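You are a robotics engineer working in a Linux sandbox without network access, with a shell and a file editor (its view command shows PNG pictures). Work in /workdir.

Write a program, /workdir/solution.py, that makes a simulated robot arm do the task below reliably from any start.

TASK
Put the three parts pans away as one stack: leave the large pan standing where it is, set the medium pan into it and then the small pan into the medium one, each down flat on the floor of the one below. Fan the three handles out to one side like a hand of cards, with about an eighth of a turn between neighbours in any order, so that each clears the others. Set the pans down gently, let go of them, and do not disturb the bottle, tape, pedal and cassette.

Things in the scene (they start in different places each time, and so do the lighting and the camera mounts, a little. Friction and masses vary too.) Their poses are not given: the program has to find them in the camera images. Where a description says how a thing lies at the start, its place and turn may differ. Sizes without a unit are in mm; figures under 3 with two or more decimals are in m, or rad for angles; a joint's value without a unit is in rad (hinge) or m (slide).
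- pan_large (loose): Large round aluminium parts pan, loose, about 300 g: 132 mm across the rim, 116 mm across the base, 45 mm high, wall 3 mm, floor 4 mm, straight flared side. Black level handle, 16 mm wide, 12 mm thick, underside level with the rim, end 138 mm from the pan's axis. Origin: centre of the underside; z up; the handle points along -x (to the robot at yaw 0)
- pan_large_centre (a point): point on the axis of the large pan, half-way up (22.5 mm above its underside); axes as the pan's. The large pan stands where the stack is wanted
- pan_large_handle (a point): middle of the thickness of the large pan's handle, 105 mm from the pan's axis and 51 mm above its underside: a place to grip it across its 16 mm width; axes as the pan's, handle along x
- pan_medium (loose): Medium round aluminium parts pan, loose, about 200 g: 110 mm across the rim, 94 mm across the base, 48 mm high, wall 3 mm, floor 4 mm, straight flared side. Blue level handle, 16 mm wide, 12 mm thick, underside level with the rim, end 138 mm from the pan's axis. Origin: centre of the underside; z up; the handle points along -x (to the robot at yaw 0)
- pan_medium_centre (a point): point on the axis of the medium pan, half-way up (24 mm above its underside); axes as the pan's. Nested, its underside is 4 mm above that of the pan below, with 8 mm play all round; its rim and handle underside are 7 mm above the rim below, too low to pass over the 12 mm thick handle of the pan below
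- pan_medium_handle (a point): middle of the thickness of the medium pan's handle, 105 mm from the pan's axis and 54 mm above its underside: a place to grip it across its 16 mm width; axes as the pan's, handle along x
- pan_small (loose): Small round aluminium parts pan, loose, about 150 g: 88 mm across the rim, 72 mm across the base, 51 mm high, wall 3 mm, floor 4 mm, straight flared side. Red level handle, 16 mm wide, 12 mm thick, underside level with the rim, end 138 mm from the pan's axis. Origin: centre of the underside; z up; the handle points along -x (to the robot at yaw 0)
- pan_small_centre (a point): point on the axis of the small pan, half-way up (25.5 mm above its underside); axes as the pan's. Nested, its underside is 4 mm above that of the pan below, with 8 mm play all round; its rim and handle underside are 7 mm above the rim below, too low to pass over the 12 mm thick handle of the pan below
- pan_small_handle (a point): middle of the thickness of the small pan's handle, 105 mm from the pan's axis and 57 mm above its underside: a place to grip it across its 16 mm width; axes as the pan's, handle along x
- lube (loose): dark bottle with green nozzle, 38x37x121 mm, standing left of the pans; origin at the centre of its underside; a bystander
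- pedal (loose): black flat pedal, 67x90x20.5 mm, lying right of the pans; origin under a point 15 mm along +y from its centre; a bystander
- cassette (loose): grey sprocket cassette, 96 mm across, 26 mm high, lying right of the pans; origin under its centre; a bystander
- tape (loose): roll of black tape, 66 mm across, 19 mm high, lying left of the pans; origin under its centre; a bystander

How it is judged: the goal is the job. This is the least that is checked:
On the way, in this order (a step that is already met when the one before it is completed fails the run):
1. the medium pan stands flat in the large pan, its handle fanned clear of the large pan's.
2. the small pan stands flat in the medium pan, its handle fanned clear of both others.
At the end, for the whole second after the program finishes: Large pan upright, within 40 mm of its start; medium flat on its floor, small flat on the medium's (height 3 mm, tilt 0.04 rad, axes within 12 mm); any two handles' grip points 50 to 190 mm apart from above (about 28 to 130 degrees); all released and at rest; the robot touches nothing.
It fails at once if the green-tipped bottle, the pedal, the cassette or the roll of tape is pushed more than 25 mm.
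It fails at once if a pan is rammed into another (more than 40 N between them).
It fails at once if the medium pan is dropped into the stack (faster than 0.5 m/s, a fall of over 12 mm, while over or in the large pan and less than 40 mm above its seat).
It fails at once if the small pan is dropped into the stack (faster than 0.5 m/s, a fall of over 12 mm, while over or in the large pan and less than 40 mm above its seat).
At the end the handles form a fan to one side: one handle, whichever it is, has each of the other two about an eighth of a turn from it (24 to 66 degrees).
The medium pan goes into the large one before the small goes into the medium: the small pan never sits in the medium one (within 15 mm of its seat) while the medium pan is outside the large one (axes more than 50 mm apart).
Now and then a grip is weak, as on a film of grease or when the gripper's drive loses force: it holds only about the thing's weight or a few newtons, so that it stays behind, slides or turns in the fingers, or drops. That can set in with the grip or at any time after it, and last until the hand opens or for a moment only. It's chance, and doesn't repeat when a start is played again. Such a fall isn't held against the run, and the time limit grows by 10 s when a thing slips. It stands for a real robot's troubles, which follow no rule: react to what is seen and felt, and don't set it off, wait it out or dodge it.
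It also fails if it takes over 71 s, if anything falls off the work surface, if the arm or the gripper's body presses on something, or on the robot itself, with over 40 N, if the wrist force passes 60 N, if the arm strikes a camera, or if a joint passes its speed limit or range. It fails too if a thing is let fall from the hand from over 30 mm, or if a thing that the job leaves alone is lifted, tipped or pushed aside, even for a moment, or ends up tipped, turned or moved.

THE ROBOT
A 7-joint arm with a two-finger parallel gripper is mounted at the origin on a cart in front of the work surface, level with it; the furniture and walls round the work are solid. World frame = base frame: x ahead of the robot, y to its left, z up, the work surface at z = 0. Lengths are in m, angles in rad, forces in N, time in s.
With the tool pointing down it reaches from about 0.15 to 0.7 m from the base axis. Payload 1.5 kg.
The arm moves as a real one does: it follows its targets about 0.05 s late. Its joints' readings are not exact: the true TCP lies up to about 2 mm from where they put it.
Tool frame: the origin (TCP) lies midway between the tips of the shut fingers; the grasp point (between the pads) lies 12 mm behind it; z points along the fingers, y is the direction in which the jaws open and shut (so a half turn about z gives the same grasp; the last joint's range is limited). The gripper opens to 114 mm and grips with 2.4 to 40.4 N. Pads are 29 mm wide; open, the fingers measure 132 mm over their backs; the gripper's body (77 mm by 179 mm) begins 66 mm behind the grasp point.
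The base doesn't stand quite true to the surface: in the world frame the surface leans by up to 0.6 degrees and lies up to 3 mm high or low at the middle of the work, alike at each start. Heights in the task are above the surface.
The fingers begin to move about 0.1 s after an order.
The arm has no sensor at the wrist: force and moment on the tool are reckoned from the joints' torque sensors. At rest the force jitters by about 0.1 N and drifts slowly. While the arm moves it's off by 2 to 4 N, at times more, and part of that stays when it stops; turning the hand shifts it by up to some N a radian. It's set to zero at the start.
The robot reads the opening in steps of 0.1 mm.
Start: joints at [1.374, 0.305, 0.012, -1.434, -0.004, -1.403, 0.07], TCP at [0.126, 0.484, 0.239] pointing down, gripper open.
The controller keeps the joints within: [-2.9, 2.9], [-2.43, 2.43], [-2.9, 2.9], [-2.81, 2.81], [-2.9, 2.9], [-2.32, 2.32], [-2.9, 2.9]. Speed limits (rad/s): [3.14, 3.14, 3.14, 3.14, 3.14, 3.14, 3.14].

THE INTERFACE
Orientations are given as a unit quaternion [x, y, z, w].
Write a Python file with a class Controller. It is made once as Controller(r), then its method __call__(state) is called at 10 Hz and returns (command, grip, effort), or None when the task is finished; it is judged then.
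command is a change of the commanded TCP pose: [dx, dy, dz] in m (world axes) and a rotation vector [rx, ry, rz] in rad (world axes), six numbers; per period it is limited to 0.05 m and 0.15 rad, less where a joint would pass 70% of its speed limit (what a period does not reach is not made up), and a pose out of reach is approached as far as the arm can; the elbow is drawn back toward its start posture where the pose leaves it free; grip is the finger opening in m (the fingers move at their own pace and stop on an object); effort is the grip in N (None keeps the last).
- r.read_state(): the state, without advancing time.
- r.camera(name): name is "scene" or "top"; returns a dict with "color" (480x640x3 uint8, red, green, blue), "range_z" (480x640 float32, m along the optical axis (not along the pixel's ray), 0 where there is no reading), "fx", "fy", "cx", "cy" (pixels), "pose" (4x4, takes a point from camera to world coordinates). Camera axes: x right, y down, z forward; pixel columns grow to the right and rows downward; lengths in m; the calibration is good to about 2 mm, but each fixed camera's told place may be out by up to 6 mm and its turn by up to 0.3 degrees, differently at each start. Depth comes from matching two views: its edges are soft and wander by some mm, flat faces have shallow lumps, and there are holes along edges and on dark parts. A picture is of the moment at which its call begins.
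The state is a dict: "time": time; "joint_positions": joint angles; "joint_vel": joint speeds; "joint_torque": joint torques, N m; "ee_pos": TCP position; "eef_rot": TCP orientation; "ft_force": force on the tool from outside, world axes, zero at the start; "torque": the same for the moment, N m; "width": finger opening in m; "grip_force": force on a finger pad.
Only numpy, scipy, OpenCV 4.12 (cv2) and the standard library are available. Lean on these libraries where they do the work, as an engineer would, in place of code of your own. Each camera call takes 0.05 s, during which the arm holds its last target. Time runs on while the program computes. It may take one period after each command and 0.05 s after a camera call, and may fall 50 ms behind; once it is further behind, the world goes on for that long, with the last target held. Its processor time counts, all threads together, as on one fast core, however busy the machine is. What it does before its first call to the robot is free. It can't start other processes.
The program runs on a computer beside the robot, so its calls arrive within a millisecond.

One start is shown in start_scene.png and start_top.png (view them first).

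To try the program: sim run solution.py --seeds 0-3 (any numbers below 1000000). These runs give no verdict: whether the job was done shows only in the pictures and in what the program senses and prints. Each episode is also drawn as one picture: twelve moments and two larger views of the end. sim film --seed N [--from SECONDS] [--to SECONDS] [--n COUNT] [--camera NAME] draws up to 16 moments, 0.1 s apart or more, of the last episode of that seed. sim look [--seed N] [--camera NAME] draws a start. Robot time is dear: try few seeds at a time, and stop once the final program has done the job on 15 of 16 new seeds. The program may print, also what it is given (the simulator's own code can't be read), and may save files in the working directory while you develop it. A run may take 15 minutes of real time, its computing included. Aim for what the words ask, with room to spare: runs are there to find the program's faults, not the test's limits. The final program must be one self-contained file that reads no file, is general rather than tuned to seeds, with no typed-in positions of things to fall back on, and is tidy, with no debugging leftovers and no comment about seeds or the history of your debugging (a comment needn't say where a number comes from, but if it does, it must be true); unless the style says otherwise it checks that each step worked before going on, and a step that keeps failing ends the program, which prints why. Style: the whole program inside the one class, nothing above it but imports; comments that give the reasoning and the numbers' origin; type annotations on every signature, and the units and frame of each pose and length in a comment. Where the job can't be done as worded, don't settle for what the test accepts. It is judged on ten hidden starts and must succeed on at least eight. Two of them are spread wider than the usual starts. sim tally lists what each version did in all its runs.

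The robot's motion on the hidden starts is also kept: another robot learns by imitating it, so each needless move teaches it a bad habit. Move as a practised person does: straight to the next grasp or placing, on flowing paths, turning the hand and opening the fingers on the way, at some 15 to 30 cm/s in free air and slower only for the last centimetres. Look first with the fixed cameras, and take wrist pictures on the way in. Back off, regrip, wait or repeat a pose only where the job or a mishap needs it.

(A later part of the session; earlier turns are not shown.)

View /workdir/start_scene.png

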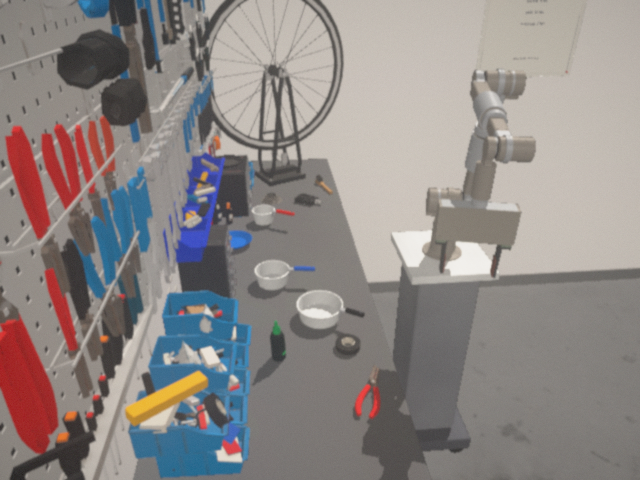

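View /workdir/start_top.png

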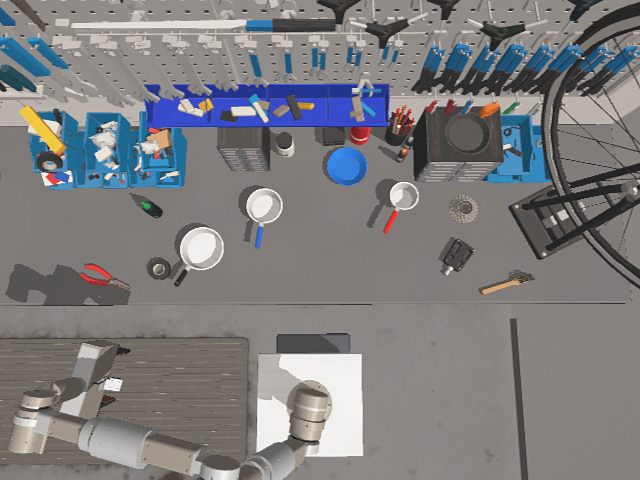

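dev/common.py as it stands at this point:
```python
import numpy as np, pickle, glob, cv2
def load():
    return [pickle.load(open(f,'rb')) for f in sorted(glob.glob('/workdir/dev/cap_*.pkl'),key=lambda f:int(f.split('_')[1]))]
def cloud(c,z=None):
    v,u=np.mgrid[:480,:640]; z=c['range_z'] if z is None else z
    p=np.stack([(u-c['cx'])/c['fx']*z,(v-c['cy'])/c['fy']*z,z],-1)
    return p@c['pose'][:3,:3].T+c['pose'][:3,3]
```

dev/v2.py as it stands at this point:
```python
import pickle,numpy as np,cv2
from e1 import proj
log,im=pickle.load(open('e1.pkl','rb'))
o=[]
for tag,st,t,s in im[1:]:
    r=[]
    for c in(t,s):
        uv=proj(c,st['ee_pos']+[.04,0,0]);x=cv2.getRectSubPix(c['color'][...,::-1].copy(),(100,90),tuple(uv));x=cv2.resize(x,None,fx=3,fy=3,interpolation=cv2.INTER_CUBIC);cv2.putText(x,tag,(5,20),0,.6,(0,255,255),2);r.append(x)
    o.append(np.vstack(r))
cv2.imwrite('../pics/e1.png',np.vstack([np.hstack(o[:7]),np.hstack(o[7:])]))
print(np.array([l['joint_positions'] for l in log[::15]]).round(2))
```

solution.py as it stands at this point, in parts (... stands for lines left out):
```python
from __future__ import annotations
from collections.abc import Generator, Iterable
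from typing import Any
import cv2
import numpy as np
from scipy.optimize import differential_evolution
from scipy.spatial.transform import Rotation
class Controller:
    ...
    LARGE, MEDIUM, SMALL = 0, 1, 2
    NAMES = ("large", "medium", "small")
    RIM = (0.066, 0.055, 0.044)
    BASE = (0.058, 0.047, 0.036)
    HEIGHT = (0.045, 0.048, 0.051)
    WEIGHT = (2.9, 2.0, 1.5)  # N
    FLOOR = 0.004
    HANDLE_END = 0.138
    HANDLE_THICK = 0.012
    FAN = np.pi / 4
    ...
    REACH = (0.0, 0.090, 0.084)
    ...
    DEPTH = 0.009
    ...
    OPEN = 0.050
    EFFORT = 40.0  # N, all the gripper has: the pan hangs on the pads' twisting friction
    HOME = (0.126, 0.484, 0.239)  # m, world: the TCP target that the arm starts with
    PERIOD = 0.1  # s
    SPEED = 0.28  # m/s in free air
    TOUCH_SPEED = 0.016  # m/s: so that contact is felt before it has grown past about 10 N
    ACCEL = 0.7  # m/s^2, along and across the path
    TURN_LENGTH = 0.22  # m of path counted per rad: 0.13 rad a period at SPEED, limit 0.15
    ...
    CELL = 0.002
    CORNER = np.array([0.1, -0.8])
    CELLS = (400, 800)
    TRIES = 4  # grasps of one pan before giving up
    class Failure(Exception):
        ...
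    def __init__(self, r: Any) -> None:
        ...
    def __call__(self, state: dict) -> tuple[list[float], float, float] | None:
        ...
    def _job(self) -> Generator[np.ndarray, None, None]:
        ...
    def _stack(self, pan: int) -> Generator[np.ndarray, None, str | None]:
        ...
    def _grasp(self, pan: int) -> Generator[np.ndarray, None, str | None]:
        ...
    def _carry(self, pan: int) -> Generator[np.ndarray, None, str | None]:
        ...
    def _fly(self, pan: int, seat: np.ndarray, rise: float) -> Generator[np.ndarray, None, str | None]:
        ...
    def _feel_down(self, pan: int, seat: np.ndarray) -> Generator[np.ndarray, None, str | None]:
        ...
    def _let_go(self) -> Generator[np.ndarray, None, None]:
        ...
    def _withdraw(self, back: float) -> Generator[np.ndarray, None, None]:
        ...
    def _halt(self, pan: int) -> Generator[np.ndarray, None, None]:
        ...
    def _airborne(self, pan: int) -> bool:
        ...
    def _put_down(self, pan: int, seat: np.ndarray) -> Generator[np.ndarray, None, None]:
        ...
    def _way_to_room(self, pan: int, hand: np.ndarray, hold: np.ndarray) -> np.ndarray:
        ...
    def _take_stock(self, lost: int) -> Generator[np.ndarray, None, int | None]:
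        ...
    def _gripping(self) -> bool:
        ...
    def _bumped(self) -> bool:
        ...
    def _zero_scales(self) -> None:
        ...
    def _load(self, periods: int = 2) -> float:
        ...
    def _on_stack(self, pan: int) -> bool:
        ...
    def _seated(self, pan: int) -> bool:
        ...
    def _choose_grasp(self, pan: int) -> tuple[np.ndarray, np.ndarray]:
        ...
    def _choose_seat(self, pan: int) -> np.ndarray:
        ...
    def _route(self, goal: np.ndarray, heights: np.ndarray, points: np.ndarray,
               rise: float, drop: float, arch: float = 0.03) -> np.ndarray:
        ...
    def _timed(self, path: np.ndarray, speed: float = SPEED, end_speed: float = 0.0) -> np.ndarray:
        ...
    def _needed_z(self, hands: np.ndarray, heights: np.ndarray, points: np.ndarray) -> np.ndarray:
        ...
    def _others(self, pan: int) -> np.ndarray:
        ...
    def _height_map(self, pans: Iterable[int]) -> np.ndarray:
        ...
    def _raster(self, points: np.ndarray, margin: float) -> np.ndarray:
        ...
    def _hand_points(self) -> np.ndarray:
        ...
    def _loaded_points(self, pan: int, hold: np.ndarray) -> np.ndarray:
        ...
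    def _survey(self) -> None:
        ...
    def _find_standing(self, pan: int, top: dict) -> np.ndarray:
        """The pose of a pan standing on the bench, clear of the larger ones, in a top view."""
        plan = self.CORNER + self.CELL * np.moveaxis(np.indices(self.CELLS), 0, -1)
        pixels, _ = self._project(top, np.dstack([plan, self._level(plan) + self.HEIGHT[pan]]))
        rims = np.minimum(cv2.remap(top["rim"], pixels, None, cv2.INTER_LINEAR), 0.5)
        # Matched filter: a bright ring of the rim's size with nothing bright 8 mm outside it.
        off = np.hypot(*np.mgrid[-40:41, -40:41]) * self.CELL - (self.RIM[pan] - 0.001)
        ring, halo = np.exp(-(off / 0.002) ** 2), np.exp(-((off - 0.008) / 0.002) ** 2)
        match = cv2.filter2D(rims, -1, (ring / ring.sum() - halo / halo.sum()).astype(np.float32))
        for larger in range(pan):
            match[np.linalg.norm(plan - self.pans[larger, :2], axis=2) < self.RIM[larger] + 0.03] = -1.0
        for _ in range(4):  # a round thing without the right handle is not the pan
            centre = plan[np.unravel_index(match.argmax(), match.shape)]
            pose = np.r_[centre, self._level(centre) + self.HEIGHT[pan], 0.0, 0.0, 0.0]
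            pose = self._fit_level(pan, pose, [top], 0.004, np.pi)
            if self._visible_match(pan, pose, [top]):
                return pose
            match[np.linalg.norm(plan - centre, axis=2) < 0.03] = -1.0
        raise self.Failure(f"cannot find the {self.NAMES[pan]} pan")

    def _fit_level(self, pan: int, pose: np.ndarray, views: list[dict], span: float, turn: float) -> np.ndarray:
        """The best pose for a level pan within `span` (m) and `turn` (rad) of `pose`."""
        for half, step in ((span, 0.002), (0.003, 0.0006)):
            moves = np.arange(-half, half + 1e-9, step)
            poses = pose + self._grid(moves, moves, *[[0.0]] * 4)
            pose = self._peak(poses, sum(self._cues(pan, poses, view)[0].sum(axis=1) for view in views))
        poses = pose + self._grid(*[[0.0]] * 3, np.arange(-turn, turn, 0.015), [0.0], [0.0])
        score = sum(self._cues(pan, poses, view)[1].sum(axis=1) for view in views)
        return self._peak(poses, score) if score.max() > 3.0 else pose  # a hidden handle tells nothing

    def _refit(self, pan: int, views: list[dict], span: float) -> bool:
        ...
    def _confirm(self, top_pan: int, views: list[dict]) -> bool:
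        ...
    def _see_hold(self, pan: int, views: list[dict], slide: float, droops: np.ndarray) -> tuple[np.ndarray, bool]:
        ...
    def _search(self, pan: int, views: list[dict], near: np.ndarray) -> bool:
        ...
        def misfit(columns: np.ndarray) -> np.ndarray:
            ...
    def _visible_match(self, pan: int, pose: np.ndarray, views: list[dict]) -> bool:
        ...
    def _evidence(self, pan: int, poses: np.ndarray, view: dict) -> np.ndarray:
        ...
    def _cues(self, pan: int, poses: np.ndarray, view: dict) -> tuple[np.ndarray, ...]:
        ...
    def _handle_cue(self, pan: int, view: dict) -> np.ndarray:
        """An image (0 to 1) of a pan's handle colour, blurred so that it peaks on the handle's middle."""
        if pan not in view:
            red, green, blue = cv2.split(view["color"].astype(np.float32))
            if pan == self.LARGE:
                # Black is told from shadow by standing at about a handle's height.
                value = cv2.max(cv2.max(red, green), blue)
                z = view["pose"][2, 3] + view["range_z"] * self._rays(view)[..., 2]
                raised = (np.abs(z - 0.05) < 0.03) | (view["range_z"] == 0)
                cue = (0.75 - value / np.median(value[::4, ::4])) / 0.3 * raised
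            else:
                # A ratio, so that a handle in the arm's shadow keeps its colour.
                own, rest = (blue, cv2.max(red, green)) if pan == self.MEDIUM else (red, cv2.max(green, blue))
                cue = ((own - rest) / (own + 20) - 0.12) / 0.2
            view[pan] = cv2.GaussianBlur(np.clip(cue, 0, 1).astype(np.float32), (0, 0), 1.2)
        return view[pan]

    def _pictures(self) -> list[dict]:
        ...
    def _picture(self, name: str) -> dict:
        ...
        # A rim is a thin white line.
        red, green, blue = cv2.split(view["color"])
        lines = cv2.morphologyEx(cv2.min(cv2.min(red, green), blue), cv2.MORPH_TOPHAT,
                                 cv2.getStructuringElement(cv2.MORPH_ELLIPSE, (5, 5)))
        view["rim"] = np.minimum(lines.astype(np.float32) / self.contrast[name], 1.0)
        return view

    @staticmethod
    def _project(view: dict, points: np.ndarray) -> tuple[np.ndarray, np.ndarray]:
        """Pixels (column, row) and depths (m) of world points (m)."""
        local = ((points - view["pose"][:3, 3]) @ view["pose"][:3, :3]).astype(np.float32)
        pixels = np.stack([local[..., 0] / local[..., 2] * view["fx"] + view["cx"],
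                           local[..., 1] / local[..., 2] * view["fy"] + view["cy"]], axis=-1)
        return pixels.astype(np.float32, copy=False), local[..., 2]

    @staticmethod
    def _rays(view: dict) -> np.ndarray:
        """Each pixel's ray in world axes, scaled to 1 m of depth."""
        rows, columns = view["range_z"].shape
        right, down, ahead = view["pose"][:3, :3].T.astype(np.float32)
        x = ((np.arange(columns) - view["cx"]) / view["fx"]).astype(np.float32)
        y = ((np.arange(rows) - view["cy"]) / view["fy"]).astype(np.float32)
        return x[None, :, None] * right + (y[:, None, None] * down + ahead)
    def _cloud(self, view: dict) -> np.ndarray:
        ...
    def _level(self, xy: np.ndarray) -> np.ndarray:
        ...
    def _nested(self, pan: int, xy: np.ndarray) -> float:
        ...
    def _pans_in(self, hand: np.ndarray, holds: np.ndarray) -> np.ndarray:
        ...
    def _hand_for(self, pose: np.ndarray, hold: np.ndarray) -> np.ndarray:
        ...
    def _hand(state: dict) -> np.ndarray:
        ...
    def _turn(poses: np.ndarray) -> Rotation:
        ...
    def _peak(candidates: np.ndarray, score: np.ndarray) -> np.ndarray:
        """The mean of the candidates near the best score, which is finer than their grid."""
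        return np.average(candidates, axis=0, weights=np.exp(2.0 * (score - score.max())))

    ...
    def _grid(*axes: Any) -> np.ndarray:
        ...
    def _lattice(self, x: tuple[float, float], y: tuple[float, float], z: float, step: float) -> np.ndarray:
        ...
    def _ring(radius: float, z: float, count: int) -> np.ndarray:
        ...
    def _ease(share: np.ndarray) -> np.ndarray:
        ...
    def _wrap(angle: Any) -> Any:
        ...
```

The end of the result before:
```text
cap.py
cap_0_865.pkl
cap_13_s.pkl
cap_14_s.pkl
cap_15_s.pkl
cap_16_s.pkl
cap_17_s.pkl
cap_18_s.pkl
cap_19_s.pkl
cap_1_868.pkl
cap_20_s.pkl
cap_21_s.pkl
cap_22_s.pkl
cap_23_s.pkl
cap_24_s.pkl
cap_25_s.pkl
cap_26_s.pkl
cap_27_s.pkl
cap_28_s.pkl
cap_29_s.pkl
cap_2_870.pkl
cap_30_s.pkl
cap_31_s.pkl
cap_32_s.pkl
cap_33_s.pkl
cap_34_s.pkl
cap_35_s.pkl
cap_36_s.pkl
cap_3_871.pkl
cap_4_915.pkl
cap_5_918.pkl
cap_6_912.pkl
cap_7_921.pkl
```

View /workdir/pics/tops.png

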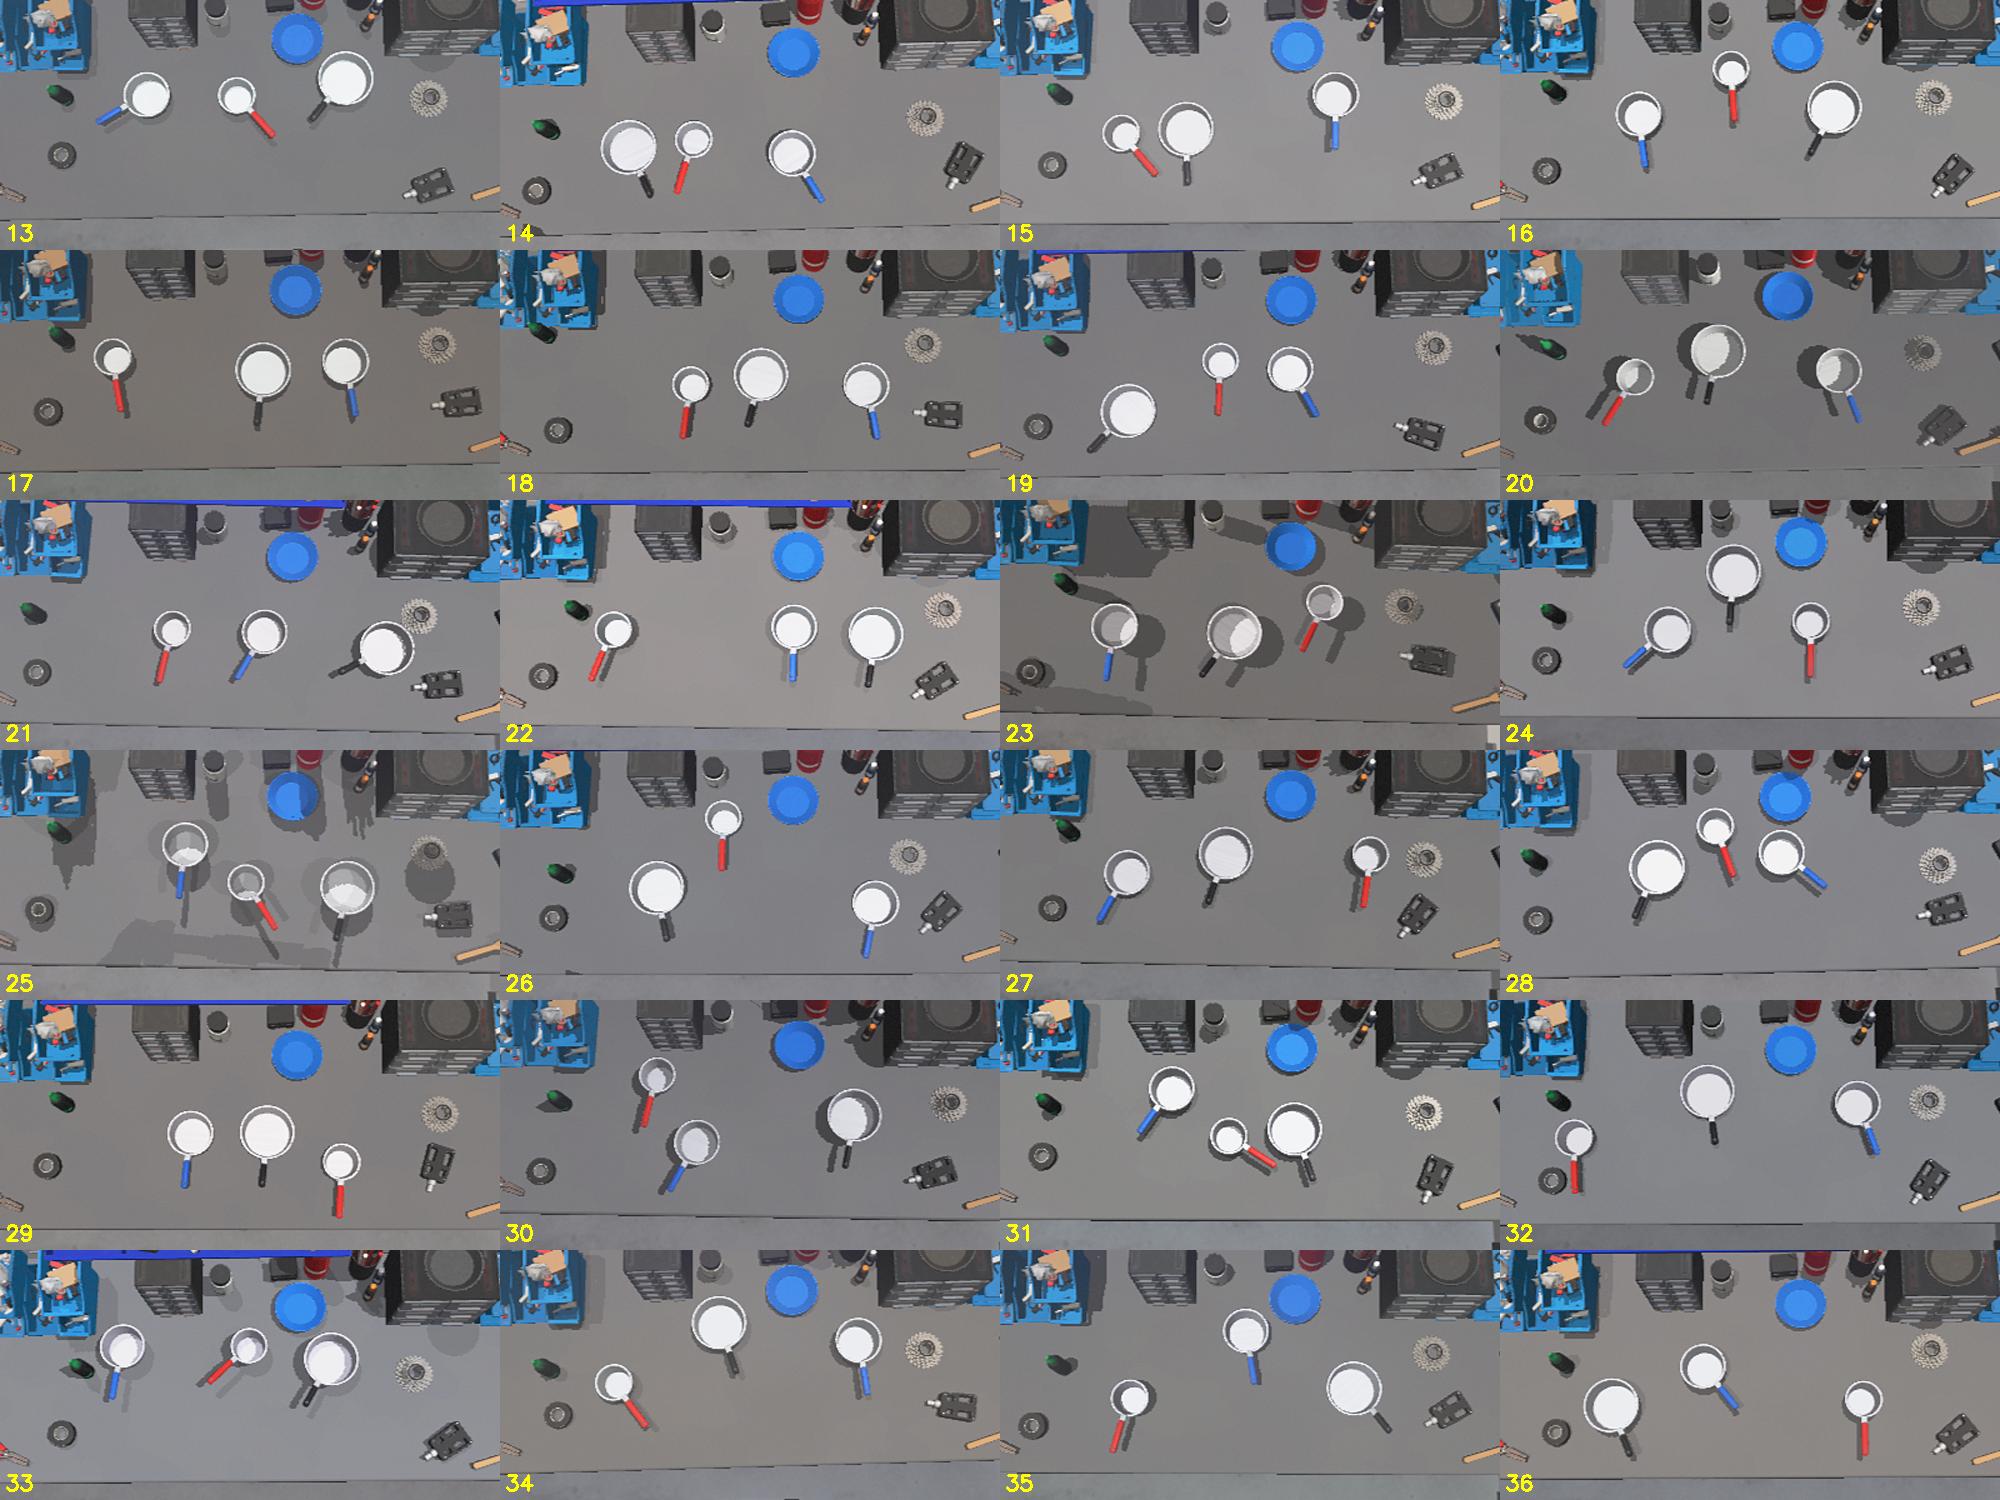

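```bash
cd /workdir/dev; cat > off2.py <<'E'
import sys,time;sys.path.insert(0,'/workdir')
from common import *
from solution import Controller
np.set_printoptions(suppress=True,linewidth=200,precision=3)
class R:
    def __init__(s,d):s.d=d
    def read_state(s):return s.d['state']
    def camera(s,n):return s.d[n][0]
class C(Controller):
    def _visible_match(s,pan,pose,views):
        ok=super()._visible_match(pan,pose,views)
        if not ok: print('    rejected',pan,pose[[0,1,3]],[round(float(x.sum()),1) for x in s._cues(pan,pose[None],views[0])])
        return ok
ims=[]
for k,d in enumerate(load()):
    c=C(R(d));c.state=d['state'];c.target=np.r_[c.HOME,1.318,0];k=k if k<8 else k+5
    try:c._survey()
    except c.Failure as e:print(k,e);continue
    v=c._pictures()
    print(k,'con',[round(float(x)) for x in c.contrast.values()],(c.camera_shift['top'][:2]*1e3).round(),[[round(float(x.sum())) for w in v for x in c._cues(p,c.pans[p][None],w)[:2]] for p in range(3)])
    im=cv2.resize(d['top'][0]['color'][...,::-1],None,fx=1.5,fy=1.5)
    for p in range(3):
        pts=c.pans[p,:3]+c._turn(c.pans[p]).apply(np.vstack([c._ring(c.RIM[p],0,12),[[-.138,0,.009],[-.1,0,.009]]]))
        for u in c._project(v[0],pts)[0]:cv2.circle(im,tuple(int(round(x)) for x in (u+.5)*1.5-.5),1,(0,255,0),-1)
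    ims.append(im[200:460,220:720])
while len(ims)%4:ims.append(ims[0]*0)
cv2.imwrite('../pics/tops.png',np.vstack([np.hstack(ims[i:i+4]) for i in range(0,len(ims),4)]))
E
python3 off2.py; python3 - <<'E'
from common import *
D=load();d=D[10]['top'][0];print(d['color'][225,372:385]);print(D[10]['scene'][0]['color'].max())
for k in (8,15,18,20,25):
    c=D[k]['top'][0];print(np.median(c['color'].max(2)),np.median(c['color'].max(2)[200:290,150:450]))
E
```

```text
0 con [76, 21] [-6.  2.] [[35, 10, 24, 4], [33, 11, 33, 11], [35, 11, 31, 11]]
1 con [78, 32] [5. 3.] [[36, 10, 29, 9], [35, 11, 34, 9], [36, 11, 40, 11]]
2 con [80, 39] [2. 0.] [[34, 6, 34, 9], [36, 9, 39, 10], [38, 11, 42, 11]]
3 con [83, 15] [-3.  6.] [[38, 8, 24, 4], [33, 11, 22, 11], [40, 11, 20, 9]]
4 con [80, 39] [ 4. -1.] [[38, 9, 32, 5], [35, 11, 40, 8], [35, 11, 46, 11]]
5 con [80, 30] [3. 0.] [[38, 5, 27, 4], [36, 11, 34, 10], [33, 11, 37, 11]]
6 con [81, 29] [ 4. -1.] [[39, 9, 31, 7], [34, 11, 33, 11], [36, 11, 33, 11]]
7 con [81, 36] [-4.  3.] [[40, 10, 37, 5], [34, 11, 31, 11], [35, 11, 43, 11]]
    rejected 0 [ 0.638 -0.237 -0.463] [35.0, 0.0, 48.0, 12.0]
    rejected 0 [0.596 0.252 0.   ] [13.9, 0.0, 48.0, 12.0]
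    rejected 0 [ 0.771  0.611 -0.682] [12.0, 0.4, 29.0, 12.0]
    rejected 0 [0.589 0.053 0.   ] [9.3, 0.0, 48.0, 12.0]
13 cannot find the large pan
14 con [95, 34] [3. 2.] [[36, 10, 30, 5], [42, 11, 36, 9], [43, 11, 40, 11]]
    rejected 1 [ 0.61  -0.208 -0.187] [34.6, 1.3, 48.0, 12.0]
15 con [63, 27] [-2.  3.] [[39, 4, 35, 7], [16, 4, 4, 4], [35, 11, 46, 11]]
16 con [79, 34] [2. 7.] [[37, 10, 31, 4], [34, 11, 31, 11], [36, 11, 43, 11]]
17 con [84, 26] [7. 0.] [[43, 8, 27, 7], [35, 11, 28, 9], [34, 11, 38, 11]]
18 con [85, 34] [-2.  3.] [[43, 10, 30, 5], [35, 11, 36, 8], [36, 11, 39, 11]]
19 con [82, 34] [-2. -1.] [[35, 6, 32, 9], [39, 11, 35, 9], [36, 11, 39, 11]]
20 con [74, 39] [-1.  0.] [[34, 10, 41, 7], [34, 11, 33, 8], [35, 11, 41, 11]]
21 con [86, 40] [-1. -1.] [[33, 8, 33, 7], [42, 11, 41, 9], [39, 11, 44, 11]]
22 con [85, 36] [-4.  3.] [[36, 9, 33, 5], [44, 11, 37, 9], [34, 11, 41, 11]]
23 con [85, 14] [-3.  3.] [[38, 10, 25, 6], [38, 11, 33, 11], [36, 11, 16, 11]]
24 con [81, 30] [ 4. -2.] [[34, 9, 27, 5], [35, 11, 35, 10], [40, 11, 37, 10]]
25 con [91, 23] [-2.  3.] [[36, 9, 24, 6], [39, 11, 30, 11], [42, 11, 30, 11]]
26 con [82, 31] [4. 5.] [[36, 7, 31, 7], [37, 11, 30, 9], [37, 11, 39, 11]]
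27 con [82, 33] [-1.  4.] [[39, 10, 36, 7], [36, 11, 34, 11], [34, 11, 34, 10]]
    rejected 1 [ 0.592 -0.1    1.28 ] [36.5, 0.0, 48.0, 12.0]
    rejected 1 [ 0.896 -0.286 -1.343] [7.8, 3.2, 26.0, 4.0]
    rejected 1 [0.654 0.072 0.   ] [13.7, 0.0, 48.0, 12.0]
28 con [66, 24] [-1.  3.] [[38, 10, 32, 5], [18, 5, 4, 4], [36, 11, 46, 11]]
29 con [91, 26] [ 4. -1.] [[44, 10, 27, 8], [37, 11, 31, 10], [38, 11, 34, 11]]
30 con [82, 41] [3. 1.] [[34, 8, 36, 7], [39, 11, 42, 10], [36, 11, 43, 11]]
31 con [89, 39] [-2. -2.] [[41, 6, 34, 5], [35, 11, 38, 10], [42, 11, 45, 11]]
32 con [77, 34] [-2. -4.] [[37, 10, 32, 7], [34, 11, 36, 9], [34, 11, 37, 11]]
33 con [86, 35] [-4. -0.] [[36, 10, 37, 4], [38, 10, 36, 11], [39, 11, 35, 11]]
34 con [79, 36] [5. 1.] [[36, 6, 31, 7], [35, 11, 36, 9], [36, 11, 44, 11]]
    rejected 1 [0.651 0.002 0.841] [38.1, 0.0, 48.0, 12.0]
    rejected 1 [ 0.894 -0.293 -1.445] [7.5, 5.0, 25.0, 5.0]
    rejected 1 [0.477 0.273 0.   ] [12.5, 0.0, 48.0, 12.0]
35 con [68, 18] [-1. -3.] [[45, 5, 24, 7], [16, 7, 4, 5], [35, 11, 44, 11]]
36 con [79, 34] [0. 4.] [[35, 9, 29, 9], [36, 11, 36, 10], [36, 11, 39, 10]]
[[103 102 104]
 [104 102 104]
 [ 99  96  96]
 [ 82  91 120]
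 [ 75 115 214]
 [ 87 148 239]
 [ 91 155 239]
 [ 83 146 242]
 [ 76 120 216]
 [129 133 154]
 [149 146 146]
 [149 147 148]
 [149 147 148]]
247
126.0 128.0
116.0 115.0
116.0 116.0
133.0 136.0
123.0 128.0
```

```bash
cd /workdir; python3 - <<'E'
s=open('solution.py').read()
def rep(a,b):
    global s
    assert s.count(a)==1,a
    s=s.replace(a,b)
def between(a,b,new):
    global s
    i=s.index(a);j=s.index(b,i);s=s[:i]+new+s[j:]
between('        """The mean of the candidates near','\n    @staticmethod\n    def _grid','''        """The best of a grid of candidates, refined by a weighted mean over 3 steps round it."""
        apart = np.abs(candidates - candidates[score.argmax()])
        near = np.all(apart <= 3.5 * np.where(apart > 1e-9, apart, 1.0).min(axis=0), axis=1)
        return np.average(candidates[near], axis=0, weights=np.exp(2.0 * (score[near] - score.max())))
''')
between("            if pan == self.LARGE:\n                # Black","            view[pan] = cv2",'''            # A handle is about 5 pixels wide: what is 11 wide (a bowl, a bin, a cabinet) is dropped.
            broad = cv2.getStructuringElement(cv2.MORPH_ELLIPSE, (11, 11))
            if pan == self.LARGE:
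                # Black is told from shadow by standing at about a handle's height.
                value = cv2.max(cv2.max(red, green), blue)
                darker = cv2.morphologyEx(value, cv2.MORPH_BLACKHAT, broad) / (value + 20)
                z = view["pose"][2, 3] + view["range_z"] * self._rays(view)[..., 2]
                cue = (darker - 0.15) / 0.4 * ((np.abs(z - 0.05) < 0.03) | (view["range_z"] == 0))
            else:
                # A ratio, so that a handle in the arm's shadow keeps its colour.
                own, rest = (blue, cv2.max(red, green)) if pan == self.MEDIUM else (red, cv2.max(green, blue))
                cue = (cv2.morphologyEx(np.maximum(own - rest, 0) / (own + 20), cv2.MORPH_TOPHAT, broad) - 0.12) / 0.2
''')
between("        for _ in range(4):  # a round","    def _fit_level",'''        poses = []
        for _ in range(3):  # rim and handle together decide between the roundest places
            centre = plan[np.unravel_index(match.argmax(), match.shape)]
            pose = np.r_[centre, self._level(centre) + self.HEIGHT[pan], 0.0, 0.0, 0.0]
            poses.append(self._fit_level(pan, pose, [top], 0.004, np.pi))
            match[np.linalg.norm(plan - centre, axis=2) < 0.03] = -1.0
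        pose = poses[self._evidence(pan, np.array(poses), top).argmax()]
        if not self._visible_match(pan, pose, [top]):
            raise self.Failure(f"cannot find the {self.NAMES[pan]} pan")
        return pose

''')
open('solution.py','w').write(s)
E
cd dev; python3 off2.py; cat > v3.py <<'E'
import sys;sys.path.insert(0,'/workdir')
from common import *
from solution import Controller as C
o=[]
for n in sys.argv[1:]:
    V=[v for f in sorted(glob.glob('logs/v%s*'%n)) for v in pickle.load(open(f,'rb')) if v['name']=='scene' and v['hand'][2]>.09 and v['time']>1][:3]
    for v in V:
        h=v['hand'];uv=C._project(v,(h[:3]+.07*np.array([np.cos(h[3]),np.sin(h[3]),-.2]))[None])[0][0]
        x=cv2.getRectSubPix(v['color'][...,::-1].copy(),(80,60),tuple(map(float,uv)));g=x.min(2);r=[x]
        for k,sc in((5,35),(7,45)):
            r.append(cv2.cvtColor(np.clip(cv2.morphologyEx(g,cv2.MORPH_TOPHAT,cv2.getStructuringElement(2,(k,k)))*(255/sc),0,255).astype('u1'),8))
        o.append(cv2.resize(np.vstack(r),None,fx=4,fy=4,interpolation=0))
while len(o)%6:o.append(o[0]*0)
cv2.imwrite('../pics/e1.png',np.vstack([np.hstack(o[i:i+6]) for i in range(0,len(o),6)]))
E
python3 v3.py 2976 0059 2969 1375
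```

View /workdir/pics/tops.png

View /workdir/pics/e1.png

```text
0 con [76, 21] [-6.  2.] [[35, 10, 24, 7], [33, 11, 33, 11], [35, 11, 31, 11]]
1 con [78, 32] [5. 3.] [[36, 11, 29, 10], [35, 11, 34, 9], [36, 11, 40, 11]]
2 con [81, 39] [2. 1.] [[35, 9, 35, 9], [36, 11, 39, 9], [38, 11, 42, 11]]
3 con [84, 15] [-3.  6.] [[38, 10, 24, 7], [33, 11, 22, 11], [40, 11, 20, 9]]
4 con [80, 39] [ 4. -1.] [[38, 10, 32, 9], [35, 11, 40, 8], [35, 11, 46, 10]]
5 con [80, 30] [3. 0.] [[38, 10, 27, 7], [36, 11, 34, 10], [33, 11, 37, 11]]
6 con [81, 29] [ 4. -1.] [[39, 10, 31, 10], [34, 11, 33, 10], [36, 11, 33, 10]]
7 con [81, 36] [-4.  3.] [[40, 11, 37, 8], [34, 11, 31, 11], [35, 11, 43, 11]]
13 con [78, 39] [-5. -0.] [[36, 9, 35, 8], [34, 11, 38, 11], [36, 11, 43, 11]]
14 con [95, 34] [3. 2.] [[36, 11, 30, 9], [42, 11, 36, 9], [43, 11, 40, 11]]
15 con [78, 39] [-2.  3.] [[37, 9, 33, 8], [35, 11, 40, 8], [34, 11, 45, 11]]
16 con [79, 34] [2. 7.] [[37, 11, 31, 6], [34, 11, 31, 11], [36, 11, 43, 10]]
17 con [84, 26] [7. 0.] [[43, 11, 27, 9], [35, 11, 28, 9], [34, 11, 38, 11]]
18 con [85, 34] [-2.  3.] [[43, 11, 30, 7], [35, 11, 36, 8], [36, 11, 39, 11]]
19 con [82, 34] [-2. -1.] [[36, 10, 32, 10], [39, 11, 35, 9], [36, 11, 39, 11]]
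20 con [74, 39] [-1.  0.] [[34, 11, 41, 8], [34, 11, 33, 8], [35, 11, 41, 11]]
21 con [86, 40] [-1. -1.] [[33, 11, 33, 8], [42, 11, 41, 9], [39, 11, 44, 11]]
22 con [85, 36] [-4.  3.] [[36, 11, 33, 7], [44, 11, 37, 9], [34, 11, 41, 11]]
23 con [85, 14] [-3.  3.] [[38, 11, 25, 8], [38, 11, 33, 11], [36, 11, 16, 10]]
24 con [81, 30] [ 4. -2.] [[34, 11, 27, 8], [35, 11, 35, 10], [40, 11, 37, 10]]
25 con [91, 23] [-2.  3.] [[36, 8, 24, 7], [39, 11, 29, 11], [42, 11, 30, 11]]
26 con [82, 31] [4. 5.] [[36, 9, 32, 9], [37, 11, 30, 9], [37, 11, 39, 11]]
27 con [82, 33] [-1.  4.] [[39, 11, 36, 8], [36, 11, 34, 11], [34, 11, 34, 10]]
28 con [80, 35] [-1.  3.] [[37, 11, 30, 9], [36, 11, 37, 9], [35, 11, 41, 11]]
29 con [91, 26] [ 4. -1.] [[44, 11, 27, 9], [37, 11, 31, 10], [38, 11, 34, 11]]
30 con [82, 41] [3. 1.] [[34, 10, 36, 8], [39, 11, 42, 10], [36, 11, 43, 11]]
31 con [89, 39] [-2. -2.] [[41, 8, 34, 9], [35, 11, 38, 10], [42, 11, 45, 11]]
32 con [77, 34] [-2. -4.] [[37, 11, 32, 8], [34, 11, 36, 9], [34, 11, 37, 11]]
33 con [86, 35] [-4. -0.] [[36, 11, 37, 7], [38, 11, 36, 11], [39, 11, 35, 11]]
34 con [79, 36] [5. 1.] [[36, 10, 31, 9], [35, 11, 36, 9], [36, 11, 44, 11]]
35 con [85, 26] [-1. -4.] [[42, 10, 22, 8], [38, 11, 30, 10], [34, 11, 40, 11]]
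36 con [79, 34] [0. 4.] [[35, 11, 29, 10], [36, 11, 37, 10], [36, 11, 39, 10]]
```

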